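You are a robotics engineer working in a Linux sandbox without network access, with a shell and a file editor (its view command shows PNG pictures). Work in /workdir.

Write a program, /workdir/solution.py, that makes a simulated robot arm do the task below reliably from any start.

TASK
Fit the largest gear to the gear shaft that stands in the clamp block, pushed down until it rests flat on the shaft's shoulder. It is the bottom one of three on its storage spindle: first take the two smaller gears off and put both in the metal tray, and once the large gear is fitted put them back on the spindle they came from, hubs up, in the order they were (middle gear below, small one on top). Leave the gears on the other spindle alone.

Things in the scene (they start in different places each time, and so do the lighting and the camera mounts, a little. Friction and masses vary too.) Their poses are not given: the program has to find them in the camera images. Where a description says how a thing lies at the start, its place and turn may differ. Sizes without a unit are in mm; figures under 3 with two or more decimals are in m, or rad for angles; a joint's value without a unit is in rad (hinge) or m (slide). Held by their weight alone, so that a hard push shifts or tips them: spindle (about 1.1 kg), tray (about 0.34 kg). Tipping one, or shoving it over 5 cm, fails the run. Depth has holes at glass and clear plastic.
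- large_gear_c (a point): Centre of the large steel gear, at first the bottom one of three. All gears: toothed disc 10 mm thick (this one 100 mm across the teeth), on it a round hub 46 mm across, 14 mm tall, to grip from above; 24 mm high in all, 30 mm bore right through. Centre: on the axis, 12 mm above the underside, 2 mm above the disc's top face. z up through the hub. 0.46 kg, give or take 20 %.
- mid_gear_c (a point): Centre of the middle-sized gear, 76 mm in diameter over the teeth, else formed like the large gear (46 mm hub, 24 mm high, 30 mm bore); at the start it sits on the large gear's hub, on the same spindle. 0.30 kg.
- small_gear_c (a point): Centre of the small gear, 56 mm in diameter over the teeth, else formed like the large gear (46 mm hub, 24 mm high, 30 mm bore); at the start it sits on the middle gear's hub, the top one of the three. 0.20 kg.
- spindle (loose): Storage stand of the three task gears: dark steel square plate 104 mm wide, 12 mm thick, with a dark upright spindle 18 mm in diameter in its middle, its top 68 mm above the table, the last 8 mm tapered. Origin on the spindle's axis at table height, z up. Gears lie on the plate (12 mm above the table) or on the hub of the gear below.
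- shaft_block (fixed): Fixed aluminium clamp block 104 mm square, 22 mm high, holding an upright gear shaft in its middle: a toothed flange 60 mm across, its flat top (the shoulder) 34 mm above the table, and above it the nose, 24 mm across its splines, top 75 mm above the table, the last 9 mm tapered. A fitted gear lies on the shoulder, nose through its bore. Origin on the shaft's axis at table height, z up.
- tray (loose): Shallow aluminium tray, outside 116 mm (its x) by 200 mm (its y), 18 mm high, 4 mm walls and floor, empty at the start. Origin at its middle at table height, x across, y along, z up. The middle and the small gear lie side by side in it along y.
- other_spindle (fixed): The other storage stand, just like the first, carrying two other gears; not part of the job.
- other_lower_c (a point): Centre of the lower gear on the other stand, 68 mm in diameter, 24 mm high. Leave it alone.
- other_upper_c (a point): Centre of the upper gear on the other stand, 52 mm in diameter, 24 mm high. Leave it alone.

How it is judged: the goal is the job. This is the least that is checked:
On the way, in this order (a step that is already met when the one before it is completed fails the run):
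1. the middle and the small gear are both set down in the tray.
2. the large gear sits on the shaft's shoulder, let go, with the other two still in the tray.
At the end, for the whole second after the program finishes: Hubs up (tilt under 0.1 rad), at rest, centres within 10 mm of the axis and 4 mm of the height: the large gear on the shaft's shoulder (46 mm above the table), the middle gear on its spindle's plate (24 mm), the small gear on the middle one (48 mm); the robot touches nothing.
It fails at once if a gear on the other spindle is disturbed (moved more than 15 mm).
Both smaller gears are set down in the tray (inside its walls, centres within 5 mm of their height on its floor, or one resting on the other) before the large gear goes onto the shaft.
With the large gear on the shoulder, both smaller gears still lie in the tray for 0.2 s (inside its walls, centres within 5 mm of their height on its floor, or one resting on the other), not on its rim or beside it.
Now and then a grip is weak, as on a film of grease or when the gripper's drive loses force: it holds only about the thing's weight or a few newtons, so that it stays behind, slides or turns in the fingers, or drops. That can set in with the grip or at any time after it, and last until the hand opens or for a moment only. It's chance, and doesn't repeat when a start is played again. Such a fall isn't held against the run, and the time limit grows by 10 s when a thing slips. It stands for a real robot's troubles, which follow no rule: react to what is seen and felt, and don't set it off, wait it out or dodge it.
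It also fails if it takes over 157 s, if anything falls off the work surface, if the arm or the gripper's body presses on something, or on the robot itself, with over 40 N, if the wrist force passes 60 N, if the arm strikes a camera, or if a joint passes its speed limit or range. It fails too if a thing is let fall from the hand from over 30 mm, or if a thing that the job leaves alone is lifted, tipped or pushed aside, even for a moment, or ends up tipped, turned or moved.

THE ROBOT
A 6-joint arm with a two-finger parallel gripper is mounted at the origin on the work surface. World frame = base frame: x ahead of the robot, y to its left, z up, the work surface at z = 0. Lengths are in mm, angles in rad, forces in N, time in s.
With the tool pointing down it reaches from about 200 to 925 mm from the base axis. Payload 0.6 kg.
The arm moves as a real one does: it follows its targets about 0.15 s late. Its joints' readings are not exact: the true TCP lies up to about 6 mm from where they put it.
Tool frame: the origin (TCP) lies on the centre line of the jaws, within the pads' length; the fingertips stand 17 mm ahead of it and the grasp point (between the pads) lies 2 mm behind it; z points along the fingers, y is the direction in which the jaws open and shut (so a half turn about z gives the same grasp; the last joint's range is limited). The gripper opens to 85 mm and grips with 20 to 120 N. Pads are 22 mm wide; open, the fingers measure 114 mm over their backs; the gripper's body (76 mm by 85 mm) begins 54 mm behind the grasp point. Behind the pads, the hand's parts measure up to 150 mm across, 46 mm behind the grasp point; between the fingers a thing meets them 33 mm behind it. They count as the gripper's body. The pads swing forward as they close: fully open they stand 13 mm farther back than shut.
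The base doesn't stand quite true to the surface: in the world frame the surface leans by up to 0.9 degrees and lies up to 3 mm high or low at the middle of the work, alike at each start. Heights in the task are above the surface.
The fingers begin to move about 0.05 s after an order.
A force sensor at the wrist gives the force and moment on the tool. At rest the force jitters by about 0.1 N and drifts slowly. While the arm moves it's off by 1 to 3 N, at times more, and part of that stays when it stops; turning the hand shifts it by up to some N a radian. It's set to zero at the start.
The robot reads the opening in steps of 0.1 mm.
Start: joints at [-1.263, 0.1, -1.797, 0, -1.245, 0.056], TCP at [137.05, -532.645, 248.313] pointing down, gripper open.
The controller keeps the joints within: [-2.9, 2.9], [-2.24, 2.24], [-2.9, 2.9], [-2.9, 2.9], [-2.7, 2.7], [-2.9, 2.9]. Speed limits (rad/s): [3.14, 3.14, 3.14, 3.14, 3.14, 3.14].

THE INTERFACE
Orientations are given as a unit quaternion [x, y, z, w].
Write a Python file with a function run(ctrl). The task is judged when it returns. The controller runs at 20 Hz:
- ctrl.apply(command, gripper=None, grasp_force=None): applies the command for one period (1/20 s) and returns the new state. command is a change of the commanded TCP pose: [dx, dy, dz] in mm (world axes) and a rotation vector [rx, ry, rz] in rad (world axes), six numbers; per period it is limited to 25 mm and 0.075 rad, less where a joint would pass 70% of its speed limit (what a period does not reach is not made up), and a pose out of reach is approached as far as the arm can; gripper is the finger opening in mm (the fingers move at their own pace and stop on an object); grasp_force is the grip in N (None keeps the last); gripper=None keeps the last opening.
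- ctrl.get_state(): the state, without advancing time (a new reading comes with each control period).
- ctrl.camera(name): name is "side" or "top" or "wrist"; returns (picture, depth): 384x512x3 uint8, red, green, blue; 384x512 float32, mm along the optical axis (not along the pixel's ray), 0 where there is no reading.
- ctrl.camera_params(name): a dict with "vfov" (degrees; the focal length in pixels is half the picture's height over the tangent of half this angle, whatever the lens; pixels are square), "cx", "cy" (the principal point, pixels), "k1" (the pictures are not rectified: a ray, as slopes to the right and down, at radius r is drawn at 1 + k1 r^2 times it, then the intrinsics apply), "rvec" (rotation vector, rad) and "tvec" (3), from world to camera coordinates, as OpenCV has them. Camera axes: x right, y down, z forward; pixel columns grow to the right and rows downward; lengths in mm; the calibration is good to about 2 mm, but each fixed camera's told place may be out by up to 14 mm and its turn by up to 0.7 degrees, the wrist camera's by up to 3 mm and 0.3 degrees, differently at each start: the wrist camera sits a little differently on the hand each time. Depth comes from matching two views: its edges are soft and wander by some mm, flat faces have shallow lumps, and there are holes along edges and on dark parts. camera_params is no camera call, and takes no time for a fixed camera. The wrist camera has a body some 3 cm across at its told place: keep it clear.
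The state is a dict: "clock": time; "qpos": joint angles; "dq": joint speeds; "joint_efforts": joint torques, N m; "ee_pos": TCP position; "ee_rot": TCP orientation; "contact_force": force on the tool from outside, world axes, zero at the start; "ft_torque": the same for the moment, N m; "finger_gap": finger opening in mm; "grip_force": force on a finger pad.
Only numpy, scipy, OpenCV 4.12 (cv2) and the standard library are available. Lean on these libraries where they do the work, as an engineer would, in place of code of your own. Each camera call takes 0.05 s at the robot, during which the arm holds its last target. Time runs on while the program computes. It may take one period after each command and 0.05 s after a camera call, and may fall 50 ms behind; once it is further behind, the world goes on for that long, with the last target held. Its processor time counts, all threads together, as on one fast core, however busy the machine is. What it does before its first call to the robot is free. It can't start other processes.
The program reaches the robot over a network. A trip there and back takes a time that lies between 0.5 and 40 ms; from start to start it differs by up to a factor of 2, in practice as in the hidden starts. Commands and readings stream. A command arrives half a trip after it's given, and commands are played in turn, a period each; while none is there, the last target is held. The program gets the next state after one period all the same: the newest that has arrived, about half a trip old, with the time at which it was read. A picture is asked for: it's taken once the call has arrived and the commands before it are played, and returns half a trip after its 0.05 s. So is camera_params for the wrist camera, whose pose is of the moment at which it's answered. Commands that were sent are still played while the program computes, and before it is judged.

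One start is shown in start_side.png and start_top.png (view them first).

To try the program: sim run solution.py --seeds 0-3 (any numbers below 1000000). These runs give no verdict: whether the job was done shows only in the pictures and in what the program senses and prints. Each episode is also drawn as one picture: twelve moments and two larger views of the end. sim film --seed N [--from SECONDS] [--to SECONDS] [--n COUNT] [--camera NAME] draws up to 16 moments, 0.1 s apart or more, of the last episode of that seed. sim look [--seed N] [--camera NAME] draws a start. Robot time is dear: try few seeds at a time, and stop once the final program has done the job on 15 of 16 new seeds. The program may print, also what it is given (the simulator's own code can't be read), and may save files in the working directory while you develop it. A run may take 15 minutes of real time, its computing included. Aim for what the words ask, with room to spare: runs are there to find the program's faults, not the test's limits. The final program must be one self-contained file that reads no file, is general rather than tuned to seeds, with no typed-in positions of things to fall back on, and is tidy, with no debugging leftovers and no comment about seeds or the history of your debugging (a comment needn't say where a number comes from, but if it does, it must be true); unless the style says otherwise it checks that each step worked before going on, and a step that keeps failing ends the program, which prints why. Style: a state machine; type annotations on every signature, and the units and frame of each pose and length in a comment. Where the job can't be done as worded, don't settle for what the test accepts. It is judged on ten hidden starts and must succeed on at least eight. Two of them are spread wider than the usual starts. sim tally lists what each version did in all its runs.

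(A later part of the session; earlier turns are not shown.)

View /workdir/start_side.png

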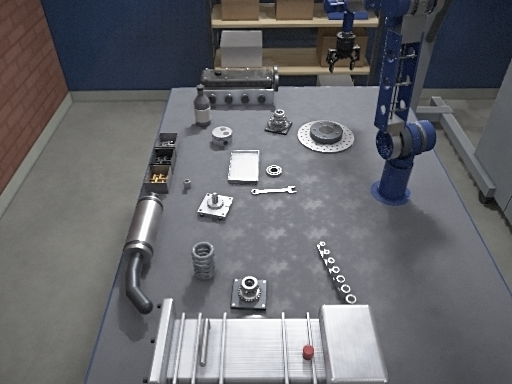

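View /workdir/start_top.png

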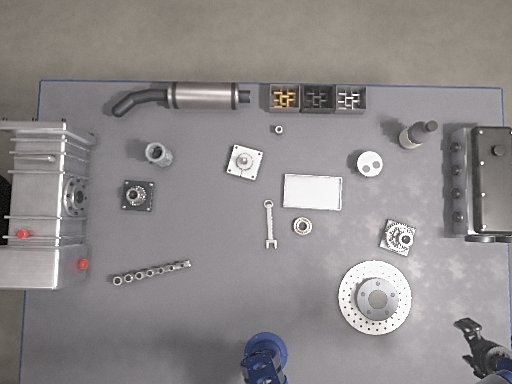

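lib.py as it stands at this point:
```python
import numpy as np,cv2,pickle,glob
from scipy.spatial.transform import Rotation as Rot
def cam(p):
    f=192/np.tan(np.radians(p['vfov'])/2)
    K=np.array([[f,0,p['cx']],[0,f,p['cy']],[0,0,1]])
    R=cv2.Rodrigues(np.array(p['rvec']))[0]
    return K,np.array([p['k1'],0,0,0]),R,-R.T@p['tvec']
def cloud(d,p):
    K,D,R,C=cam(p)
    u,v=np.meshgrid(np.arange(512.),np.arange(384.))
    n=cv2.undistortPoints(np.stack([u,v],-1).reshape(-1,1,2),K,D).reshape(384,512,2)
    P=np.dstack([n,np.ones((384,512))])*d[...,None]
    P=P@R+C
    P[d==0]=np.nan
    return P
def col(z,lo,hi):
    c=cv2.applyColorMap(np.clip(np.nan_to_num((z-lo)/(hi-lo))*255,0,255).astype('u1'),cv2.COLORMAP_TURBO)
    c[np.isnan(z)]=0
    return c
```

```bash
cd /workdir; cat > solution.py <<'E'
"""Fit the large gear to the shaft, parking the two smaller gears in the tray meanwhile.

The top camera gives a rough map. Each of the five transfers then runs through the states
FIND, GRASP, LIFT, CARRY, AIM, SEAT, RELEASE and FIND again, which checks the result. AIM
measures the held gear and its destination in one wrist picture, so that the errors of the
joints and of the camera mount cancel. A gear that slips is looked for and picked up again.

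Units: mm, rad, N, s. Frames:
  world  the robot's base frame, z up; a "height" is measured from the table top instead
  tool   origin at the TCP, z along the fingers, y across the jaws, the camera on the +x side
  part   origin on a round part's axis (gear: underside; pin: table level), z up that axis
"""
from __future__ import annotations

from dataclasses import dataclass
from enum import Enum, auto
from typing import Any, Callable, Iterator

import cv2
import numpy as np
from scipy import ndimage
from scipy.optimize import least_squares
from scipy.spatial.transform import Rotation

Array = np.ndarray
Profile = tuple[tuple[float, float, float, float], ...]  # rings (r in, r out, z low, z high), mm, part

PERIOD = 0.05  # s
UP = np.array([0.0, 0.0, 1.0])

# Parts: mm, part frame.
GEAR_HEIGHT, DISC_TOP, HUB_RADIUS, BORE_RADIUS = 24.0, 10.0, 23.0, 15.0
PLATE_TOP, SPINDLE_TOP, SHOULDER, NOSE_TOP = 12.0, 68.0, 34.0, 75.0
TRAY_HALF, TRAY_FLOOR, TRAY_RIM = np.array([58.0, 100.0]), 4.0, 18.0
TRAY_SLOT = 42.0  # mm from the tray's middle along its y
SPINDLE_PIN: Profile = ((-9, 9, 12, 62), (-7, 7, 62, 68))
SHAFT: Profile = ((-60, 60, 0, 22), (-28, 28, 22, 34), (-11.5, 11.5, 34, 68), (-9, 9, 68, 75))

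# Hand: mm, tool frame.
TIP_REACH = 14.7  # z of the fingertips when they hold a hub
OPEN_GAP = 64.0
SHUT_GAP = 32.0  # narrower than a hub, but too wide to catch a pin if the gear is lost
LOST_GAP = 41.0
GRIP_FORCE = 70.0  # N
TIP_CLEARANCE = 3.0  # between the fingertips and the disc
HAND_PARTS = (  # x low, x high, y low, y high, z of the lowest face
    (-12, 12, 30, 44, 13), (-12, 12, -44, -30, 13), (-20, 20, 25, 58, -14), (-20, 20, -58, -25, -14),
    (-22, 22, -75, 75, -35), (-43, 43, -43, 43, -56), (0, 100, -10, 42, -105))

# Heights of the TCP above the table, mm.
CARRY_HEIGHT = 118.0  # a held gear passes over both kinds of pin
SEARCH_HEIGHT = 250.0

MAX_TRIES = 5  # per transfer


class Failure(Exception):
    """The job cannot go on."""


class Slipped(Exception):
    """The gear has left the fingers."""


@dataclass
class Pose:
    pos: Array  # mm, world
    rot: Rotation  # tool to world


@dataclass
class Axis:
    """Where a round part is, in the frame named where it is used."""
    point: Array  # mm, the part frame's origin
    up: Array  # unit vector

    def coordinates(self, points: Array) -> tuple[Array, Array]:
        """Radius and z (mm, part frame) of points given in this axis's frame."""
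        offset = points - self.point
        z = offset @ self.up
        return np.sqrt(np.maximum((offset ** 2).sum(1) - z ** 2, 0.0)), z


@dataclass
class Table:
    slope: Array  # dz/dx and dz/dy, world
    level: float  # mm, world z at x = y = 0

    @property
    def up(self) -> Array:
        return unit(np.append(-self.slope, 1.0))

    def height(self, points: Array) -> Array:
        """Height (mm) of world points."""
        return points[..., 2] - points[..., :2] @ self.slope - self.level

    def point(self, xy: Array, height: float = 0.0) -> Array:
        """The world point (mm) at a height over a world xy."""
        return np.append(xy[:2], xy[:2] @ self.slope + self.level + height)


def unit(vector: Array) -> Array:
    return vector / np.linalg.norm(vector)


def angle_between(a: Array, b: Array) -> float:
    return float(np.arccos(np.clip(a @ b, -1.0, 1.0)))


def heading(yaw: float) -> Array:
    """Level unit vector at a world yaw (rad)."""
    return np.array([np.cos(yaw), np.sin(yaw), 0.0])


def hand_rotation(up: Array, yaw: float) -> Rotation:
    """Tool to world, with the fingers pointing against `up` and the camera towards `yaw`."""
    y = unit(np.cross(-up, heading(yaw)))
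    return Rotation.from_matrix(np.column_stack([np.cross(y, -up), y, -up]))


def thinned(points: Array, count: int) -> Array:
    return points[::len(points) // count + 1]


# ---------------------------------------------------------------------------- cameras

class Lens:
    """A camera's intrinsics."""

    def __init__(self, params: dict[str, Any], shape: tuple[int, ...]) -> None:
        focal = shape[0] / 2 / np.tan(np.radians(params["vfov"]) / 2)
        self.matrix = np.array([[focal, 0, params["cx"]], [0, focal, params["cy"]], [0, 0, 1]])
        self.distortion = np.array([params["k1"], 0.0, 0.0, 0.0])
        pixels = np.indices(shape[:2], dtype=np.float32)[::-1].reshape(2, -1).T
        slopes = cv2.undistortPoints(pixels[:, None].copy(), self.matrix, self.distortion)
        self.rays = np.dstack([slopes.reshape(*shape[:2], 2), np.ones(shape[:2], np.float32)])


def camera_pose(params: dict[str, Any]) -> Pose:
    """The camera's place (mm, world) and its rotation to world."""
    rot = Rotation.from_rotvec(params["rvec"]).inv()
    return Pose(-rot.apply(params["tvec"]), rot)


@dataclass
class View:
    """One wrist picture."""
    scene: Array  # mm, world: points beyond the hand and what it holds
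    near: Array  # mm, tool: points on the hand and what it holds
    table: Table


class WristCamera:
    def __init__(self, ctrl: Any, tool: Pose, shape: tuple[int, ...]) -> None:
        """`tool` is the TCP's world pose; the arm must be at rest."""
        self.ctrl = ctrl
        params = ctrl.camera_params("wrist")
        self.lens = Lens(params, shape)
        camera = camera_pose(params)
        self.mount_rot = tool.rot.inv() * camera.rot  # camera to tool
        self.mount_pos = tool.rot.inv().apply(camera.pos - tool.pos)  # mm, tool

    def view(self, reach: float) -> View:
        """Take a picture; points with a tool z under `reach` (mm) count as near."""
        depth = self.ctrl.camera("wrist")[1]
        camera = camera_pose(self.ctrl.camera_params("wrist"))
        points = self.lens.rays * depth[..., None]  # mm, camera
        tool_z = points @ self.mount_rot.as_matrix()[2].astype(np.float32) + self.mount_pos[2]
        near = (depth > 0) & (tool_z < reach)
        fringe = cv2.dilate(near.astype(np.uint8), np.ones((7, 7), np.uint8)) > 0
        scene = points[(depth > 0) & ~fringe] @ camera.rot.as_matrix().T + camera.pos
        held = points[near] @ self.mount_rot.as_matrix().T + self.mount_pos
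        return View(scene, held, fit_table(scene, 20.0, 1.2))


# ---------------------------------------------------------------------------- fitting shapes

def fit_table(points: Array, band: float, tolerance: float) -> Table:
    """The dominant level plane among world points within `band` (mm) of z = 0, by RANSAC."""
    points = thinned(points[np.abs(points[:, 2]) < band], 2000)
    if len(points) < 100:
        raise Failure("the table top is not in view")
    rows, z = np.column_stack([points[:, :2], np.ones(len(points))]), points[:, 2]
    picks = np.random.default_rng(0).integers(len(points), size=(120, 3))
    planes = (np.linalg.pinv(rows[picks]) @ z[picks][..., None])[..., 0]
    plane = planes[(np.abs(planes @ rows.T - z) < tolerance).sum(1).argmax()]
    for _ in range(3):
        close = np.abs(rows @ plane - z) < tolerance
        plane = np.linalg.lstsq(rows[close], z[close], rcond=None)[0]
    return Table(plane[:2], float(plane[2]))


def height_grid(xy: Array, heights: Array, corner: Array, shape: tuple[int, int], cell: float) -> Array:
    """Greatest height (mm) per cell, from `corner` (mm, world); gaps copy the nearest cell."""
    index = np.round((xy - corner) / cell).astype(int)
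    inside = ((index >= 0) & (index < shape)).all(1)
    grid = np.full(shape, -np.inf, np.float32)
    np.maximum.at(grid, tuple(index[inside].T), heights[inside].astype(np.float32))
    nearest = ndimage.distance_transform_edt(np.isinf(grid), return_distances=False, return_indices=True)
    return np.maximum(grid[tuple(nearest)], -30.0)


def surface_distance(points: Array, axis: Axis, profile: Profile) -> Array:
    """Signed distance (mm) of points from a round part; both are in the same frame."""
    r, z = axis.coordinates(points)
    rings = np.array(profile, float).T[..., None]
    dr, dz = np.maximum(rings[0] - r, r - rings[1]), np.maximum(rings[2] - z, z - rings[3])
    outside = np.hypot(np.maximum(dr, 0), np.maximum(dz, 0))
    return (outside + np.minimum(np.maximum(dr, dz), 0)).min(0)


def fit_round(points: Array, guess: Axis, profile: Profile, radii: tuple[float, float],
              free_tilt: bool) -> Axis | None:
    """Fit a round part to those points between `radii` (mm) from its axis, in the points' frame."""
    def moved(change: Array, axis: Axis) -> Axis:
        up = unit(axis.up + np.append(change[3:] / 30.0, 0.0)) if free_tilt else axis.up
        return Axis(axis.point + change[:3], up)

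    def residuals(change: Array, axis: Axis, used: Array) -> Array:
        return surface_distance(used, moved(change, axis), profile)

    points = thinned(points[guess.coordinates(points)[0] < radii[1] + 8], 6000)
    for gate in (6.0, 3.0, 2.0):  # mm
        r, _ = guess.coordinates(points)
        close = (r > radii[0]) & (r < radii[1]) & (np.abs(surface_distance(points, guess, profile)) < gate)
        if close.sum() < 60:
            return None
        fit = least_squares(residuals, np.zeros(5 if free_tilt else 3), loss="cauchy", f_scale=gate / 3,
                            max_nfev=10, ftol=1e-3, args=(guess, thinned(points[close], 1500)))
        guess = moved(fit.x, guess)
    return guess


def fit_gear(points: Array, guess: Axis, radius: float) -> Axis | None:
    """Fit a hub-up gear of a tip `radius` (mm), in the points' frame; None if it is not one."""
    points = points[np.linalg.norm(points - guess.point, axis=1) < 85]
    profile = ((BORE_RADIUS, HUB_RADIUS, 0, GEAR_HEIGHT), (BORE_RADIUS, radius, 0, DISC_TOP))
    axis = fit_round(points, guess, profile, (13.0, max(radius - 7, 26.0)), True)
    if axis is None:
        return None
    r, z = axis.coordinates(points)
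    on_hub = (np.abs(r - 19) < 2.5) & (np.abs(z - GEAR_HEIGHT) < 1.5)
    offsets = points[on_hub] - axis.point - GEAR_HEIGHT * axis.up
    sectors = np.histogram(np.arctan2(offsets[:, 1], offsets[:, 0]), 12, (-np.pi, np.pi))[0]
    at_disc, below_hub = np.abs(z - DISC_TOP) < 3, z < DISC_TOP + 3
    within = below_hub & (r > max(radius - 11, 23.5)) & (r < max(radius - 6, 27))
    beyond = below_hub & (r > radius + 2) & (r < radius + 6)
    if (sectors >= 3).sum() < 9 or (within & at_disc).sum() <= 0.4 * within.sum():
        return None
    return axis if (beyond & at_disc).sum() <= 0.5 * beyond.sum() else None


def hub_candidates(view: View, around: Array, span: float) -> Iterator[Axis]:
    """World axes of flat, raised, hub-sized rings within `span` of `around` (mm, world), best first."""
    cell = 2.0  # mm
    corner, size = around[:2] - span - 30, int(2 * (span + 30) / cell)
    grid = height_grid(view.scene[:, :2], view.scene[:, 2], corner, (size, size), cell)
    grid = cv2.medianBlur(grid, 3)
    turns = np.linspace(0, 2 * np.pi, 16, endpoint=False)
    spokes = np.column_stack([np.cos(turns), np.sin(turns)])
    ring, outside = (np.stack([np.roll(grid, -np.round(spoke * r / cell).astype(int), (0, 1))
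                               for spoke in spokes]) for r in (19.0, 30.0))
    level, lean = ring.mean(0), np.tensordot(spokes.T, ring, 1) / 8
    roughness = np.abs(ring - level - np.tensordot(spokes, lean, 1)).mean(0)
    score = np.clip(ring - outside, -8, 10).mean(0) - 2 * roughness
    score[:15] = score[-15:] = score[:, :15] = score[:, -15:] = 0
    for _ in range(5):
        i, j = np.unravel_index(score.argmax(), score.shape)
        if score[i, j] < 2:
            return
        up = unit(np.append(-lean[:, i, j] / 19, 1.0))
        yield Axis(np.append(corner + cell * np.array([i, j]), level[i, j]) - GEAR_HEIGHT * up, up)
        score[max(i - 8, 0):i + 9, max(j - 8, 0):j + 9] = 0


def find_held_gear(view: View, radius: float) -> Axis | None:
    """The held gear's axis in the tool frame. It may have turned about the jaws' line."""
    x, y, z = view.near.T
    points = view.near[(z > -12) & ~((np.abs(x) < 15) & (np.abs(y) > 20) & (z < TIP_REACH + 2))]
    for turn in (0.0, 0.25, -0.25, 0.5, -0.5, 0.75, -0.75):  # rad
        up = np.array([np.sin(turn), 0.0, -np.cos(turn)])
        hub_top = np.array([0.0, 0.0, TIP_REACH + TIP_CLEARANCE + DISC_TOP - GEAR_HEIGHT + 2])  # mm, tool
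        axis = fit_gear(points, Axis(hub_top - GEAR_HEIGHT * up, up), radius)
        if axis is not None:
            return axis
    return None


def find_pin(view: View, around: Array, profile: Profile) -> Axis | None:
    """The world axis of the spindle or shaft that stands near `around` (mm, world)."""
    top, radius = profile[-1][3], profile[0][1]
    points = view.scene[np.linalg.norm(view.scene[:, :2] - around[:2], axis=1) < 70]
    tip = points[np.abs(view.table.height(points) - top + 5) < 9]
    tip = tip[np.linalg.norm(tip[:, :2] - around[:2], axis=1) < 45]
    if len(tip) < 30:
        return None
    up = view.table.up
    middle = np.median(tip, axis=0)
    if np.median(np.linalg.norm(tip[:, :2] - middle[:2], axis=1)) > 12:
        return None
    guess = Axis(middle - view.table.height(middle) * up, up)
    axis = fit_round(points, guess, profile, (0.0, min(radius + 4, 34.0)), False)
    if axis is None:
        return None
    return Axis(axis.point - view.table.height(axis.point) * up, up)


def find_tray(view: View, guess: Array, gears: list[Array]) -> Array | None:
    """The tray's world x, y (mm) and yaw (rad), ignoring the gears at the given world points."""
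    def local(pose: Array, xy: Array) -> Array:
        c, s = np.cos(pose[2]), np.sin(pose[2])
        return (xy - pose[:2]) @ np.array([[c, -s], [s, c]])

    def off_wall(pose: Array, xy: Array) -> Array:
        return (np.abs(local(pose, xy)) - (TRAY_HALF - 2)).max(1)

    heights = view.table.height(view.scene)
    xy = view.scene[(heights > 11) & (heights < TRAY_RIM + 2), :2]
    for gear in gears:
        xy = xy[np.linalg.norm(xy - gear[:2], axis=1) > 42]
    pose = guess
    for gate in (30.0, 12.0, 5.0):  # mm
        used = thinned(xy[np.abs(off_wall(pose, xy)) < gate], 800)
        if len(used) < 100:
            return None
        pose = least_squares(off_wall, pose, loss="cauchy", f_scale=gate / 3, x_scale=[1, 1, 0.01],
                             max_nfev=15, args=(used,)).x
    walls = local(pose, xy[np.abs(off_wall(pose, xy)) < 3]) / TRAY_HALF
    seen = [(side * walls[:, k] > 0.93).sum() > 80 for k in (0, 1) for side in (1, -1)]
    return pose if sum(seen) >= 3 else None


# ---------------------------------------------------------------------------- the map

class Survey:
    """The top camera's height map: rough places of the parts, and what is in the way."""

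    CELL = 4.0  # mm
    SHAPE = (225, 375)
    # Outlines from above as (outer radius, height) steps, mm.
    STACK = ((58, 12), (50, 22), (38, 46), (28, 70), (23, 84), (15, 68))
    SHAFT_BLOCK = ((58, 22), (30, 34), (12, 72))
    OTHER_STAND = ((58, 12), (34, 22), (26, 46), (23, 60), (15, 64))

    def __init__(self, ctrl: Any, hand: Array) -> None:
        """`hand` is the TCP (mm, world), to keep the robot itself out of the map."""
        params = ctrl.camera_params("top")
        pictures, depths = zip(*(ctrl.camera("top") for _ in range(2)))
        self.picture_shape = depths[0].shape
        readings = np.count_nonzero(depths, axis=0)
        depth = np.sum(depths, axis=0) / np.maximum(readings, 1)
        lens, camera = Lens(params, depth.shape), camera_pose(params)
        points = camera.rot.apply((lens.rays * depth[..., None])[readings > 0]) + camera.pos
        table = fit_table(points[np.linalg.norm(points[:, :2], axis=1) < 850], 45.0, 4.0)
        along = np.clip(points[:, :2] @ hand[:2] / (hand[:2] @ hand[:2]), 0, 1)
        on_robot = np.linalg.norm(points[:, :2] - along[:, None] * hand[:2], axis=1) < 170
        points = points[~(on_robot & (points[:, 2] > 90))]

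        self.corner = np.array([50.0, -748.0])  # mm, world: the middle of cell (0, 0)
        self.heights = height_grid(points[:, :2], table.height(points), self.corner, self.SHAPE, self.CELL)
        cells = self.corner + self.CELL * np.indices(self.SHAPE).transpose(1, 2, 0)  # mm, world
        self.stack, self.shaft, self.other = self._find_stands(cells)  # mm, world xy

        rims = np.dstack([cells, cells @ table.slope + table.level + TRAY_RIM / 2]).reshape(-1, 3)
        seen = camera.rot.inv().apply(rims - camera.pos)
        slopes = seen[:, :2] / seen[:, 2:]
        slopes *= 1 + params["k1"] * (slopes ** 2).sum(1, keepdims=True)
        pixels = (slopes * lens.matrix[0, 0] + lens.matrix[:2, 2]).reshape(*self.SHAPE, 2)
        grey = cv2.remap(cv2.cvtColor(pictures[0], cv2.COLOR_RGB2GRAY), pixels.astype(np.float32), None,
                         cv2.INTER_LINEAR, borderMode=cv2.BORDER_REPLICATE)
        self.tray = self._find_tray(grey)  # world x, y (mm) and yaw (rad)
        self._map_obstacles(cells)

    def _find_stands(self, cells: Array) -> list[Array]:
        steps = np.arange(-19, 20) * self.CELL
        r = np.hypot(*np.meshgrid(steps, steps))
        window = (r <= steps[-1]).astype(np.float32)
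        heights = np.minimum(self.heights, 130.0)
        energy = cv2.filter2D(heights ** 2, -1, window)
        energy[np.linalg.norm(cells, axis=2) > 925] = np.inf
        places = []
        for name, outline in (("gear stack", self.STACK), ("shaft", self.SHAFT_BLOCK),
                              ("other stand", self.OTHER_STAND)):
            shape = np.zeros_like(window)
            for radius, height in outline:
                shape[r <= radius] = height
            shape = cv2.GaussianBlur(shape, (0, 0), 1.0) * window
            misfit = (energy - 2 * cv2.filter2D(heights, -1, shape) + (shape ** 2).sum()) / window.sum()
            if misfit.min() > 11.0 ** 2:
                raise Failure(f"the top camera does not show the {name}")
            places.append(cells.reshape(-1, 2)[misfit.argmin()].copy())
            energy[np.linalg.norm(cells - places[-1], axis=2) < 90] = np.inf
        return places

    def _find_tray(self, grey: Array) -> Array:
        """Match the tray's slightly raised rim and its straight edges, at every yaw."""
        def mean_over(image: Array, mask: Array) -> Array:
            return cv2.filter2D(image, -1, (mask / mask.sum()).astype(np.float32))

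        def halved(image: Array) -> Array:
            return cv2.blur(image.astype(np.float32), (3, 3))[::2, ::2].copy()

        shade = np.log(grey.astype(np.float32) + 10)
        gx, gy = cv2.Sobel(shade, -1, 0, 1) / 8, cv2.Sobel(shade, -1, 1, 0) / 8
        low = halved(np.clip(self.heights, -4, 10))
        blocked = halved(np.abs(self.heights) > 24)
        steps = np.arange(-17, 18) * 2 * self.CELL
        x, y = np.meshgrid(steps, steps, indexing="ij")
        best, pose = -np.inf, np.zeros(3)
        for yaw in np.radians(np.arange(-90, 90, 9)):
            c, s = np.cos(yaw), np.sin(yaw)
            du, dv = np.abs(c * x + s * y) - TRAY_HALF[0], np.abs(c * y - s * x) - TRAY_HALF[1]
            out = np.maximum(du, dv)  # mm outside the outline
            across = halved(np.minimum(np.abs(c * gx + s * gy) / 0.06, 1))
            along = halved(np.minimum(np.abs(c * gy - s * gx) / 0.06, 1))
            score = (mean_over(low / 4, (out > -8) & (out < 1))
                     - mean_over(0.15 * low, (out > 6) & (out < 18))
                     - mean_over(0.1 * low + np.maximum(across, along) + 5 * blocked, out < -10)
                     + mean_over(across / 2, (np.abs(du) < 4.5) & (dv < 0))
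                     + mean_over(along / 2, (np.abs(dv) < 4.5) & (du < 0)))
            if score.max() > best:
                cell = np.array(np.unravel_index(score.argmax(), score.shape))
                best, pose = score.max(), np.append(self.corner + 2 * self.CELL * cell, yaw)
        if best < 0.7:
            raise Failure("the top camera does not show the tray")
        self.dbg = best
        return pose

    def _map_obstacles(self, cells: Array) -> None:
        heights = cv2.medianBlur(self.heights, 3)
        self.coarse = ndimage.maximum_filter(heights, 3)[::3, ::3]  # mm, height per coarse cell
        cell, xy = 3 * self.CELL, cells[::3, ::3]
        # Least TCP height (mm) for the gear, the linkage and the camera to pass at any yaw.
        self.headroom = np.zeros_like(self.coarse)
        for radius, lowest in ((70, 45), (95, -20), (125, -85)):
            size = 2 * round(radius / cell) + 1
            disc = cv2.getStructuringElement(cv2.MORPH_ELLIPSE, (size, size))
            self.headroom = np.maximum(self.headroom, cv2.dilate(self.coarse, disc) + lowest)
        # How unwelcome it is to carry a load over a cell.
        to_thing = ndimage.distance_transform_edt(np.abs(self.coarse) < 11) * cell
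        to_other = np.linalg.norm(xy - self.other, axis=2)
        self.hazard = 2 * np.clip((70 - to_thing) / 50, 0, 1) + 8 * np.clip((160 - to_other) / 60, 0, 1)
        # Tops of the things that the hand must keep off: cell offset (mm, world axes) and height.
        keep_off = self.coarse > 25
        for place in (self.stack, self.shaft):
            keep_off &= np.linalg.norm(xy - place, axis=2) > 80
        self.tops = np.column_stack([xy[keep_off] - self.corner, self.coarse[keep_off]])

    def shift(self, offset: Array) -> None:
        """Move the whole map by a world xy offset (mm)."""
        for place in (self.corner, self.stack, self.shaft, self.other, self.tray):
            place[:2] += offset

    def obstacles(self) -> Array:
        """World xy and height (mm) of the obstacles' tops."""
        return self.tops + np.append(self.corner, 0.0)

    def lookup(self, grid: Array, xy: Array) -> Array:
        """Values of a coarse grid at world xy (mm)."""
        index = np.round((xy - self.corner) / (3 * self.CELL)).astype(int)
        index = np.clip(index, 0, np.array(grid.shape) - 1)
        return grid[index[..., 0], index[..., 1]]

    def route(self, start: Array, goal: Array, loaded: bool) -> Array:
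        """The cheapest of a family of bowed paths between two world xy, as world xy (mm)."""
        t = np.linspace(0, 1, 41)[:, None]
        chord = goal - start
        bows = np.linspace(-1, 1, 13) * min(np.linalg.norm(chord), 420.0)
        first, second = (bow.reshape(-1, 1, 1) for bow in np.meshgrid(bows, bows))
        side = np.array([-chord[1], chord[0]]) / max(np.linalg.norm(chord), 1e-6)
        paths = start + t * chord + 3 * t * (1 - t) * ((1 - t) * first + t * second) * side
        reach = np.linalg.norm(paths, axis=2)
        weight = 1 + np.maximum(np.maximum(320 - reach, reach - 820), 0) / 5
        if loaded:
            weight += self.lookup(self.hazard, paths)
        climb = np.maximum(self.lookup(self.headroom, paths).max(1) - CARRY_HEIGHT, 0)
        lengths = np.linalg.norm(np.diff(paths, axis=1), axis=2)
        return paths[((lengths * weight[:, 1:]).sum(1) + (8 if loaded else 2) * climb).argmin()]


def intrusion(points: Array, hand: Pose, margin: float) -> float:
    """How far (mm) world points, taken as tops of things, reach into the hand grown by `margin`."""
    x, y, z = hand.rot.inv().apply(points - hand.pos).T
    worst = 0.0
    for x_low, x_high, y_low, y_high, lowest in HAND_PARTS:
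        inside = np.min([x - x_low, x_high - x, y - y_low, y_high - y, lowest - z], axis=0)
        worst = max(worst, inside.max(initial=-margin) + margin)
    return worst


# ---------------------------------------------------------------------------- motion

class Arm:
    BUMP_FORCE = 30.0  # N, ends a free move
    TURN_RATE = 1.2  # rad/s

    def __init__(self, ctrl: Any) -> None:
        self.ctrl = ctrl
        self.state = ctrl.get_state()
        self.target = self.pose  # what has been commanded so far
        self.holding = False
        self.zero = np.zeros(3)  # N, world

    @property
    def pose(self) -> Pose:
        return Pose(np.array(self.state["ee_pos"]), Rotation.from_quat(self.state["ee_rot"]))

    @property
    def force(self) -> Array:
        """Force on the tool (N, world) since the last tare."""
        return self.state["contact_force"] - self.zero

    def tare(self) -> None:
        self.zero = np.array(self.state["contact_force"])

    def step(self, pos: Array, rot: Rotation | None = None, gap: float | None = None) -> None:
        """Command a world pose and a finger gap (mm) for one period."""
        rot = self.target.rot if rot is None else rot
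        change = np.append(pos - self.target.pos, (rot * self.target.rot.inv()).as_rotvec())
        self.state = self.ctrl.apply(change, gripper=gap, grasp_force=GRIP_FORCE)
        self.target = Pose(np.array(pos), rot)
        if self.holding and self.state["finger_gap"] < LOST_GAP:
            raise Slipped

    def pause(self, seconds: float) -> None:
        for _ in range(round(seconds / PERIOD)):
            self.step(self.target.pos)

    def settle(self) -> None:
        """Wait for the arm to catch up and stand still."""
        self.pause(0.15)
        for _ in range(20):
            before = self.pose.pos
            self.step(self.target.pos)
            if np.linalg.norm(self.pose.pos - before) < 0.25 and np.abs(self.state["dq"]).max() < 0.03:
                return

    def set_gap(self, gap: float) -> None:
        """Move the fingers to a gap (mm), or until they stop on something."""
        gaps = []
        for _ in range(40):
            self.step(self.target.pos, gap=gap)
            gaps.append(self.state["finger_gap"])
            if abs(gaps[-1] - gap) < 1.5 or (len(gaps) > 5 and np.ptp(gaps[-4:]) < 0.25):
                return

    def follow(self, path: Array, rot: Rotation, speed: float) -> None:
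        """Run along world points (mm) at up to `speed` (mm/s), turning to `rot` on the way."""
        path = np.vstack([self.target.pos, path])
        distance = np.append(0, np.cumsum(np.linalg.norm(np.diff(path, axis=0), axis=1) + 1e-6))
        start, turn = self.target.rot, (rot * self.target.rot.inv()).as_rotvec()
        count = int(max(distance[-1] / speed, np.linalg.norm(turn) / self.TURN_RATE) / PERIOD) + 2
        ramp = np.hanning(min(count + 4, 13))
        shares = np.cumsum(np.convolve(np.ones(count), ramp[1:-1] / ramp.sum())) / count
        points = np.column_stack([np.interp(shares * distance[-1], distance, column) for column in path.T])
        for share, point in zip(shares, points):
            self.step(point, Rotation.from_rotvec(share * turn) * start)
            if np.linalg.norm(self.state["contact_force"]) > self.BUMP_FORCE:
                self.yield_to_contact()
                raise Failure(f"the hand bumped into something at {self.pose.pos.round()}")

    def move(self, goal: Pose, speed: float = 200.0) -> None:
        """Go straight to a world pose at up to `speed` (mm/s)."""
        self.follow(goal.pos[None], goal.rot, speed)

    def arrive(self) -> None:
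        """Come to rest, and make up whatever the controller has cut from a free move."""
        self.settle()
        goal, actual = self.target, self.pose
        if np.linalg.norm(goal.pos - actual.pos) > 4 or (goal.rot * actual.rot.inv()).magnitude() > 0.02:
            self.target = actual
            self.move(goal)
            self.settle()

    def yield_to_contact(self) -> None:
        """Pull the command back to where the arm is, which takes the load off a contact."""
        offset = self.pose.pos - self.target.pos
        self.step(self.target.pos + offset * min(1.0, 24.0 / max(np.linalg.norm(offset), 1e-6)))

    def feel(self, direction: Array, distance: float, speed: float, limit: float) -> bool:
        """Go `distance` (mm) along a world direction at `speed` (mm/s), giving way sideways.

        Returns True, at once, if the force against the motion passes `limit` (N).
        """
        count = int(np.ceil(max(distance, 0.0) / (speed * PERIOD)))
        for _ in range(count):
            against = -self.force @ direction
            if against > limit:
                self.yield_to_contact()
                return True
            sideways = self.force + against * direction
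            size = np.linalg.norm(sideways)
            give = sideways / max(size, 1e-6) * np.clip(0.06 * (size - 3.0), 0.0, 0.6)  # mm, world
            self.step(self.target.pos + direction * distance / count + give)
        return False


# ---------------------------------------------------------------------------- the job

class State(Enum):
    FIND = auto()
    CALIBRATE = auto()
    GRASP = auto()
    LIFT = auto()
    CARRY = auto()
    AIM = auto()
    SEAT = auto()
    RELEASE = auto()
    RECOVER = auto()
    NEXT = auto()
    DONE = auto()


class Place(Enum):
    TRAY = "tray"
    SHAFT = "shaft"
    SPINDLE = "spindle"


@dataclass
class Gear:
    name: str
    radius: float  # mm, over the teeth
    axis: Axis  # world: where it was last seen or is expected


@dataclass
class Transfer:
    gear: Gear
    place: Place
    seat_height: float  # mm, of the gear's underside when it is in place
    slot: float = 0.0  # mm along the tray's y
    grasps: int = 0
    aims: int = 0


class Job:
    def __init__(self, ctrl: Any) -> None:
        self.arm = Arm(ctrl)
        self.survey = Survey(ctrl, self.arm.pose.pos)
        self.camera = WristCamera(ctrl, self.arm.pose, self.survey.picture_shape)
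        self.table = Table(np.zeros(2), 0.0)  # as the wrist camera last saw it
        self.gears = [Gear(name, radius, Axis(np.append(self.survey.stack, PLATE_TOP + level * GEAR_HEIGHT), UP))
                      for name, radius, level in (("small", 28.0, 2), ("middle", 38.0, 1), ("large", 50.0, 0))]
        small, middle, large = self.gears
        self.transfers = [Transfer(small, Place.TRAY, TRAY_FLOOR, TRAY_SLOT),
                          Transfer(middle, Place.TRAY, TRAY_FLOOR, -TRAY_SLOT),
                          Transfer(large, Place.SHAFT, SHOULDER),
                          Transfer(middle, Place.SPINDLE, PLATE_TOP),
                          Transfer(small, Place.SPINDLE, PLATE_TOP + GEAR_HEIGHT)]
        self.calibrated = False
        self.grip_bias = np.zeros(3)  # mm, tool: where the camera places what is truly at the TCP
        self.yaw = 0.0  # rad, world: the side that the camera is on
        self.scene = np.empty((0, 3))  # mm, world: the picture in which the gear was found
        self.held = Axis(np.zeros(3), -UP)  # tool: the gear in the fingers
        self.seat = Axis(np.zeros(3), UP)  # world: where the held gear is to go

    @property
    def transfer(self) -> Transfer:
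        return self.transfers[0]

    @property
    def gear(self) -> Gear:
        return self.transfer.gear

    def run(self) -> None:
        handlers: dict[State, Callable[[], State]] = {
            State.FIND: self.find, State.CALIBRATE: self.calibrate, State.GRASP: self.grasp,
            State.LIFT: self.lift, State.CARRY: self.carry, State.AIM: self.aim, State.SEAT: self.seat_gear,
            State.RELEASE: self.release, State.RECOVER: self.recover, State.NEXT: self.next_transfer}
        state = State.FIND
        while state is not State.DONE:
            try:
                state = handlers[state]()
            except Slipped:
                state = State.RECOVER

    def report(self, message: str) -> None:
        print(f"{self.arm.state['clock']:5.1f} s  {self.gear.name} gear: {message}")

    # ------------------------------------------------------------------------ helpers

    def look(self) -> View:
        self.arm.arrive()
        view = self.camera.view(reach=38.0 if self.arm.holding else 20.0)
        self.table = view.table
        return view

    def hover_pose(self, xy: Array, standoff: float, height: float, yaw: float) -> Pose:
        """The world pose at a height (mm) that is `standoff` (mm) short of a world xy."""
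        return Pose(self.table.point(xy[:2] - standoff * heading(yaw)[:2], height),
                    hand_rotation(self.table.up, yaw))

    def travel(self, goal: Pose) -> None:
        """Go to a world pose round or over whatever is in the way."""
        start, loaded = self.arm.target.pos, self.arm.holding
        xy = self.survey.route(start[:2], goal.pos[:2], loaded)
        needed = self.survey.lookup(self.survey.headroom, xy) + xy @ self.table.slope + self.table.level
        gone = np.append(0, np.cumsum(np.linalg.norm(np.diff(xy, axis=0), axis=1)))
        needed = (needed - 0.8 * np.abs(gone - gone[:, None])).max(1)  # climb on ramps, not steps
        z = np.maximum(np.linspace(start[2], goal.pos[2], len(xy)), needed)
        self.arm.follow(np.vstack([np.column_stack([xy, z]), goal.pos]), goal.rot, 300.0 if loaded else 400.0)

    def clear_above(self, pose: Pose) -> Pose:
        """A world pose raised, if need be, until the hand and a gear in it clear the obstacles."""
        tops, pos = self.survey.obstacles(), pose.pos.copy()
        under = tops[np.linalg.norm(tops[:, :2] - pos[:2], axis=1) < 65, 2]
        pos[2] = max(pos[2], self.table.point(pos, under.max(initial=0.0) + 45)[2])
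        while intrusion(tops, Pose(pos, pose.rot), 12.0) > 0:
            pos[2] += 10
        return Pose(pos, pose.rot)

    def grip_pose(self, gear: Axis, yaw: float) -> Pose:
        """The TCP's world pose for holding a gear that is at a world axis."""
        rot = hand_rotation(gear.up, yaw)
        return Pose(gear.point + (DISC_TOP + TIP_CLEARANCE + TIP_REACH) * gear.up - rot.apply(self.grip_bias), rot)

    def choose_yaw(self, gear: Axis, standoff: float, nearby: Array | None = None) -> float:
        """The world yaw with the most room for looking at and holding a gear at a world axis.

        `nearby` holds more world points (mm) to keep off, as measured by the wrist camera.
        """
        tops = self.survey.obstacles()
        tops = tops[np.linalg.norm(tops[:, :2] - gear.point[:2], axis=1) < 250]

        def cost(yaw: float) -> float:
            grip, hover = self.grip_pose(gear, yaw), self.hover_pose(gear.point, standoff, CARRY_HEIGHT, yaw)
            total = intrusion(tops, grip, 20.0) + 0.5 * intrusion(tops, hover, 20.0)
            if nearby is not None:
                total += 3 * intrusion(nearby, grip, 3.0)
            if self.arm.holding:
                total += self.survey.lookup(self.survey.hazard, hover.pos[:2])
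            return total + 2 * abs(yaw) + abs(yaw - self.yaw)

        return float(min(np.linspace(-1.5, 1.5, 13), key=cost))

    def destination(self) -> Axis:
        """The world axis of the gear when it is in place, by the latest measurements."""
        transfer, survey = self.transfer, self.survey
        if transfer.place is Place.TRAY:
            xy = survey.tray[:2] + transfer.slot * heading(survey.tray[2] + np.pi / 2)[:2]
        else:
            xy = survey.shaft if transfer.place is Place.SHAFT else survey.stack
        return Axis(self.table.point(xy) + transfer.seat_height * self.table.up, self.table.up)

    def measure_destination(self, view: View) -> bool:
        """Update the destination's place from a picture; False if it is not seen."""
        survey = self.survey
        if self.transfer.place is Place.TRAY:
            tray = find_tray(view, survey.tray, [gear.axis.point for gear in self.gears if gear is not self.gear])
            if tray is not None:
                survey.tray[:] = tray
            return tray is not None
        xy, profile = (survey.shaft, SHAFT) if self.transfer.place is Place.SHAFT else (survey.stack, SPINDLE_PIN)
        pin = find_pin(view, xy, profile)
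        if pin is not None:
            xy[:] = pin.point[:2]
        return pin is not None

    def spot_gear(self, xy: Array, height: float, span: float) -> Axis | None:
        """Look from a height for the gear within `span` of a world xy (all mm); its world axis."""
        self.travel(self.clear_above(self.hover_pose(xy, 25.0, height, self.yaw)))
        view = self.look()
        for guess in hub_candidates(view, xy, span):
            if np.linalg.norm(guess.point[:2] - self.survey.other) > 30:
                axis = fit_gear(view.scene, guess, self.gear.radius)
                if axis is not None:
                    self.scene = view.scene
                    return axis
        return None

    def search_gear(self) -> Axis:
        """The gear's world axis, from a close look; the search widens from where it is expected."""
        expected = self.gear.axis
        height = max(self.table.height(expected.point) + GEAR_HEIGHT + 58, CARRY_HEIGHT)
        spots = [(expected.point[:2], height, 90.0), (expected.point[:2], SEARCH_HEIGHT, 180.0)]
        spots += [(expected.point[:2] + 190 * heading(turn)[:2], SEARCH_HEIGHT, 180.0)
                  for turn in np.arange(6) * np.pi / 3]
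        for xy, height, span in spots:
            if not 260 < np.linalg.norm(xy) < 900:
                continue
            axis = self.spot_gear(xy, height, span)
            if axis is not None and (height == SEARCH_HEIGHT or np.linalg.norm(axis.point[:2] - xy) > 35):
                height = max(self.table.height(axis.point) + GEAR_HEIGHT + 58, CARRY_HEIGHT)
                axis = self.spot_gear(axis.point[:2], height, 60.0)
            if axis is not None:
                return axis
        raise Failure(f"the {self.gear.name} gear is not to be seen lying hub up")

    def rise(self) -> None:
        """Back off along the fingers, then go straight up to the carrying height."""
        start = self.arm.target
        clear = start.pos - start.rot.apply([0.0, 0.0, 16.0])
        top = clear + max(CARRY_HEIGHT - self.table.height(clear), 0.0) * self.table.up
        self.arm.follow(np.array([clear, top]), start.rot, 250.0)

    # ------------------------------------------------------------------------ states

    def find(self) -> State:
        """Locate the gear; this is also the check that it has been put in place."""
        if self.transfer.grasps == 0:
            self.yaw = self.choose_yaw(self.gear.axis, 25.0)
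        axis = self.gear.axis = self.search_gear()
        if not self.calibrated:
            return State.CALIBRATE
        goal = self.destination()
        (off_axis,), (off_height,) = goal.coordinates(axis.point[None])
        tilt = angle_between(axis.up, goal.up)
        if off_axis < (12 if self.transfer.place is Place.TRAY else 8) and abs(off_height) < 2.5 and tilt < 0.06:
            self.report(f"in place ({self.transfer.place.value}): {off_axis:.1f} mm off centre, "
                        f"{off_height:+.1f} mm in height, tilt {tilt:.3f} rad")
            return State.NEXT
        if self.transfer.grasps > 0:
            self.report(f"not in place: {off_axis:.0f} mm off, tilt {tilt:.2f} rad")
        return State.GRASP

    def calibrate(self) -> State:
        """Tie the map to the wrist camera, and the camera's heights to the fingertips by a touch."""
        arm, axis = self.arm, self.gear.axis
        offset = axis.point[:2] - self.survey.stack
        self.survey.shift(offset)
        for gear in self.gears[1:]:
            gear.axis.point[:2] += offset
        rot = hand_rotation(axis.up, self.yaw)
        touch = axis.point + (GEAR_HEIGHT + 16.5) * axis.up  # mm, world: the TCP with the tips on the hub
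        arm.step(arm.target.pos, gap=2 * BORE_RADIUS)
        arm.move(Pose(touch + 7 * axis.up, rot))
        arm.set_gap(2 * BORE_RADIUS)
        arm.settle()
        arm.tare()
        if not arm.feel(-axis.up, 16.0, 10.0, 3.0):
            raise Failure("the top gear's hub is not where the camera shows it")
        self.grip_bias[2] = (arm.pose.pos - touch) @ axis.up
        arm.move(Pose(arm.target.pos + 8 * axis.up, rot))
        arm.set_gap(OPEN_GAP)
        self.calibrated = True
        return State.GRASP

    def grasp(self) -> State:
        arm, axis = self.arm, self.gear.axis
        self.transfer.grasps += 1
        if self.transfer.grasps > MAX_TRIES:
            raise Failure(f"{MAX_TRIES} grasps did not get the {self.gear.name} gear to the {self.transfer.place.value}")
        r, z = axis.coordinates(self.scene)
        nearby = thinned(self.scene[(r > 30) & (r < 110) & (z > DISC_TOP + 3)], 1500)
        self.yaw = self.choose_yaw(axis, 0.0, nearby)
        grip = self.grip_pose(axis, self.yaw)
        above = grip.pos + 17 * axis.up  # mm, world: the tips are just over the hub
        arm.step(arm.target.pos, gap=OPEN_GAP)
        if (grip.rot * arm.target.rot.inv()).magnitude() > 0.1:
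            over = above + np.clip((arm.target.pos[2] - above[2]) / axis.up[2], 0, 80) * axis.up
            arm.move(Pose(over, grip.rot))
        lead = above + np.clip((arm.target.pos - above) @ axis.up - 15, 0, 45) * axis.up
        arm.follow(np.array([lead, above]), grip.rot, 200.0)
        arm.arrive()
        arm.tare()
        if arm.feel(-axis.up, 17.0, 30.0, 6.0) and (arm.pose.pos - grip.pos) @ axis.up > 5:
            self.report("the fingers met something on the way down")
            self.rise()
            return State.FIND
        arm.pause(0.1)
        arm.set_gap(SHUT_GAP)
        if abs(arm.state["finger_gap"] - 2 * HUB_RADIUS) > 4:
            self.report(f"the fingers shut to {arm.state['finger_gap']:.0f} mm, not on the hub")
            return State.RELEASE
        arm.holding = True
        return State.LIFT

    def lift(self) -> State:
        """Draw the gear straight up, clear of any pin."""
        arm, up = self.arm, self.table.up
        distance = max(CARRY_HEIGHT - self.table.height(arm.target.pos), 20.0)
        if arm.feel(up, 6.0, 30.0, 25.0) or arm.feel(up, distance - 6, 90.0, 25.0):
            self.report("it sticks when lifted")
            arm.feel(-up, distance, 20.0, 5.0)
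            return State.RELEASE
        return State.CARRY

    def carry(self) -> State:
        """Stop short of the destination, so that the camera sees it past the gear."""
        goal, standoff = self.destination(), self.gear.radius + 25
        self.yaw = self.choose_yaw(goal, standoff)
        self.travel(self.clear_above(self.hover_pose(goal.point, standoff, CARRY_HEIGHT, self.yaw)))
        return State.AIM

    def aim(self) -> State:
        """Measure the gear in the fingers and its destination in one picture."""
        self.transfer.aims += 1
        if self.transfer.aims > 2 * MAX_TRIES:
            raise Failure(f"the {self.gear.name} gear cannot be lined up with the {self.transfer.place.value}")
        view = self.look()
        held = find_held_gear(view, self.gear.radius)
        if held is None:
            x, y, z = view.near.T
            if ((np.abs(x) < 25) & (np.abs(y) < 12) & (z > -5)).sum() < 100:
                raise Slipped
            self.report("its pose in the fingers is unclear")
            return State.AIM
        self.held = held
        self.grip_bias[1] = np.clip(held.point[1], -4, 4)  # the jaws centre the hub
        if not self.measure_destination(view):
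            self.report(f"the {self.transfer.place.value} is not in view")
            goal, standoff = self.destination(), self.gear.radius + 35
            self.travel(self.clear_above(self.hover_pose(goal.point, standoff, CARRY_HEIGHT + 40, self.yaw)))
            return State.AIM
        self.seat = self.destination()
        return State.SEAT

    def seat_gear(self) -> State:
        """Lower the gear by feel until it rests on its seat."""
        arm, transfer, up = self.arm, self.transfer, self.seat.up
        rot = hand_rotation(up, self.yaw) * Rotation.align_vectors(-UP, self.held.up)[0]
        seated = self.seat.point - rot.apply(self.held.point)  # mm, world: the TCP at the end
        top = {Place.TRAY: TRAY_RIM, Place.SHAFT: NOSE_TOP, Place.SPINDLE: SPINDLE_TOP}[transfer.place]
        entry = top - transfer.seat_height + 6  # mm above the seat
        over = seated + max((arm.target.pos - seated) @ up, entry + 4) * up
        if over[2] > arm.target.pos[2] + 3:
            arm.move(Pose(np.append(arm.target.pos[:2], over[2]), arm.target.rot))
        arm.move(Pose(over, rot))
        if (over - seated) @ up > entry + 15:
            arm.move(Pose(seated + entry * up, rot))
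        arm.arrive()
        arm.tare()
        push = 15.0 if transfer.place is Place.SHAFT else 8.0  # N
        touched = False
        for end, speed in ((max(entry - 16, 7), 25.0), (7, 45.0), (-9, 15.0)):  # mm above the seat, mm/s
            touched = touched or arm.feel(-up, (arm.target.pos - seated) @ up - end, speed, push)
        left = (arm.pose.pos - seated) @ up
        if left < 11:
            return State.RELEASE
        self.report(f"it stopped {left:.0f} mm above its seat")
        return State.LIFT

    def release(self) -> State:
        arm = self.arm
        if arm.holding:
            self.gear.axis = Axis(arm.pose.pos + arm.pose.rot.apply([0.0, 0.0, 28.0]), self.table.up)
        arm.holding = False
        arm.pause(0.1)
        arm.set_gap(OPEN_GAP)
        self.rise()
        return State.FIND

    def recover(self) -> State:
        """After a slip, expect the gear under the place where it was lost."""
        self.report("slipped out of the fingers")
        arm = self.arm
        arm.holding = False
        self.gear.axis = Axis(self.table.point(arm.pose.pos, GEAR_HEIGHT), self.table.up)
        arm.set_gap(OPEN_GAP)
        self.rise()
        return State.FIND

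    def next_transfer(self) -> State:
        self.transfers.pop(0)
        return State.FIND if self.transfers else State.DONE


def run(ctrl: Any) -> None:
    try:
        Job(ctrl).run()
    except Failure as failure:
        print(f"Stopped: {failure}.")
    else:
        print("Done: the large gear is on the shaft and the other two are back on their spindle.")
E
cat > harness.txt <<'E'

import pickle,time,os
_run=run
class Wrap:
    def __init__(s,c): s.c=c; s.log=[]; s.pics=[]; s.ev=[]; s.job=None; s.force_open=0
    def __getattr__(s,n): return getattr(s.c,n)
    def apply(s,cmd,gripper=None,grasp_force=None):
        gripper=INJECT(s,gripper)
        st=s.c.apply(cmd,gripper=gripper,grasp_force=grasp_force); s.log.append((np.array(cmd),gripper,st)); return st
    def camera(s,n):
        r=s.c.camera(n); s.pics.append([n,r[0],r[1],None,s.log[-1][2] if s.log else None,s.ev[-1] if s.ev else None]); return r
    def camera_params(s,n):
        p=s.c.camera_params(n)
        if n=='top': s.top=p
        elif s.pics and s.pics[-1][0]==n: s.pics[-1][3]=p
        else: s.w0=(p,s.c.get_state())
        return p
def INJECT(s,g): return g
#INJ
def run(ctrl):
    w=Wrap(ctrl)
    for name in ('find','calibrate','grasp','lift','carry','aim','seat_gear','release','recover'):
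        def mk(f,name):
            def g(self):
                w.job=self; w.ev.append((name,self.arm.state['clock'],self.gear.name,self.gear.radius,self.transfer.place.value,self.destination().point,self.gear.axis.point.copy())); n=len(w.log)
                try: return f(self)
                finally:
                    F=np.array([l[2]['contact_force'] for l in w.log[n:]] or [np.zeros(3)]); pk=F[np.linalg.norm(F,axis=1).argmax()]
                    x={'find':f'{self.gear.axis.point.round(1)} h{self.table.height(self.gear.axis.point):.1f} {self.gear.axis.up.round(3)} yaw{self.yaw:.2f}','calibrate':f'{self.grip_bias.round(1)} tray{self.survey.tray.round(2)} shaft{self.survey.shaft.round()}','grasp':f"gap{self.arm.state['finger_gap']:.1f} F{self.arm.state['grip_force']:.0f} yaw{self.yaw:.2f}",'aim':f'held{self.held.point.round(1)}{self.held.up.round(3)} seat{self.seat.point.round(1)} moved{(self.seat.point-w.ev[-1][5]).round(1)} yaw{self.yaw:.2f}','seat_gear':f'left{(self.arm.pose.pos+self.arm.pose.rot.apply(self.held.point)-self.seat.point).round(1)}'}.get(name,'')
                    w.txt.append(f"   {name:9s} ->{self.arm.state['clock']:6.1f} F{pk.round().astype(int)} {x}")
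                    if VERBOSE: print(w.txt[-1])
            return g
        setattr(Job,name,mk(ORIG.setdefault(name,getattr(Job,name)),name))
    w.txt=[]
    try: _run(w)
    finally:
        fn=f'/workdir/d/r_{int(time.time()*10)%10**6:06d}_{os.getpid()%100}.pkl'; print(fn)
        pickle.dump(dict(log=w.log,pics=w.pics,ev=w.ev,top=w.top,w0=getattr(w,'w0',None),txt=w.txt),open(fn,'wb'))
ORIG={}
E
cat > dev.sh <<'E'
#!/bin/bash
# dev.sh seeds verbose [injection file]
cd /workdir; (cat solution.py harness.txt; echo "VERBOSE=${2:-1}"; [ -n "$3" ] && cat $3) > dev.py; sim run dev.py --seeds $1
E
chmod +x dev.sh
cat > t4.py <<'E'
from lib import *
import solution as S,time
class C:
    def __init__(s,o): s.o=o; s.n=0
    def camera_params(s,n): return s.o['top'][2]
    def camera(s,n): s.n+=1; return s.o['top'][:2] if s.n==1 else s.o['top2']
for f in sorted(glob.glob('d/start*')):
    o=pickle.load(open(f,'rb')); t=time.process_time(); s=S.Survey(C(o),o['s']['ee_pos']); print(s.stack,s.shaft,s.other,s.tray.round(2),s.dbg,round(time.process_time()-t,2))
cv2.imwrite('m.png',cv2.resize(np.hstack([col(s.coarse,0,300)[::-1,::-1],col(s.headroom,0,300)[::-1,::-1],col(s.hazard,0,10)[::-1,::-1]]),None,fx=5,fy=5,interpolation=0))
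log,pics,st,sh,tr=pickle.load(open(sorted(glob.glob('d/w_*'))[-1],'rb'))
class W:
    def camera_params(s,n): return s.p[3]
    def camera(s,n): return s.p[1:3]
w=W(); w.p=pics[0]; cam_=S.WristCamera(w,S.Pose(w.p[4]['ee_pos'],Rot.from_quat(w.p[4]['ee_rot'])),(384,512))
for p in pics:
    w.p=p; t=time.process_time(); v=cam_.view(20.); t1=time.process_time()
    if p[0]=='tray': r=S.find_tray(v,np.array([*tr[:2],0.]),[])
    elif p[0][:2]=='sh': r=S.find_pin(v,np.array(sh[:2]),S.SHAFT)
    else: r=[[S.fit_gear(v.scene,g,R) for R in (28,38,50)] for g in S.hub_candidates(v,np.array(st[:2]),90.)]
    print(p[0],r,round(t1-t,3),round(time.process_time()-t1,3))
E
python3 t4.py
```

View /workdir/m.png

```text
[ 550. -216.] [686. 124.] [546. 456.] [ 562. -420.    0.] 1.6491569 1.9
[614.  76.] [ 510. -428.] [ 526. -108.] [ 4.66e+02  4.92e+02 -1.60e-01] 1.8594263 1.47
[646. 136.] [ 578. -336.] [410. 268.] [ 5.14e+02 -6.80e+01  1.60e-01] 1.396037 1.53
[ 614. -128.] [ 506. -340.] [586. 344.] [546. 132.   0.] 1.5999534 1.35
[ 510. -352.] [ 662. -212.] [618.  96.] [4.18e+02 4.36e+02 1.60e-01] 1.93632 1.4
[550.  64.] [ 502. -352.] [526. 388.] [ 650. -124.    0.] 1.783828 1.54
[458. 356.] [ 530. -316.] [570. 116.] [ 6.42e+02 -1.08e+02  1.60e-01] 1.4301887 1.39
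[530. 272.] [546. -12.] [694. 160.] [ 570. -436.    0.] 1.8567976 1.35
[442. 248.] [ 410. -460.] [658.  64.] [ 554. -172.    0.] 1.700206 1.49
[ 714. -120.] [ 474. -272.] [662. 188.] [506. 252.   0.] 1.5609281 1.6
[598.  64.] [674. -92.] [466. 396.] [ 4.50e+02 -2.68e+02  1.60e-01] 1.7899987 1.63
[402. 256.] [566.  60.] [ 662. -196.] [ 4.18e+02 -3.16e+02  1.60e-01] 1.465772 1.5
tray [ 6.40157380e+02 -1.25794676e+02  4.74211442e-02] 0.07 0.11
shaft Axis(point=array([ 492.48540253, -352.37528867,    1.04413049]), up=array([-0.00831607, -0.00978406,  0.99991755])) 0.067 0.158
shaft2 Axis(point=array([ 492.83156885, -352.39221031,    1.12168001]), up=array([-0.00911448, -0.00957144,  0.99991265])) 0.113 0.175
stack [[Axis(point=array([535.58991148,  62.75726861,  63.81828145]), up=array([-0.00745641, -0.01322578,  0.99988473])), None, None], [None, None, None], [None, None, None]] 0.082 0.71
stack [[Axis(point=array([535.53285237,  62.82610229,  63.81436554]), up=array([-0.00445327, -0.01261805,  0.99991047])), None, None], [None, None, None], [None, None, None]] 0.076 0.67
stack2 [[Axis(point=array([535.83248687,  62.37733298,  63.94586862]), up=array([-0.00550898, -0.01046249,  0.99993009])), None, None], [None, None, None], [None, None, None]] 0.068 0.734
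stack90 [[Axis(point=array([536.84341433,  61.14553842,  64.00864296]), up=array([-0.00470459, -0.01355064,  0.99989712])), None, None], [None, None, None], [None, None, None], [None, None, None]] 0.071 0.87
stack-90 [[Axis(point=array([536.86207546,  63.53563607,  64.05356978]), up=array([-0.00540407, -0.01241333,  0.99990835])), None, None], [None, None, None], [None, None, None]] 0.072 0.727
g46 [[Axis(point=array([537.10571741,  63.50747475,  64.02213797]), up=array([-0.0181739 , -0.01176319,  0.99976564])), None, None], [None, None, None], [None, None, None]] 0.051 0.62
g0 [[Axis(point=array([537.16574835,  63.5563355 ,  63.94603462]), up=array([-0.00822201, -0.01465728,  0.99985877])), None, None], [None, None, None], [None, None, None]] 0.068 0.648
```

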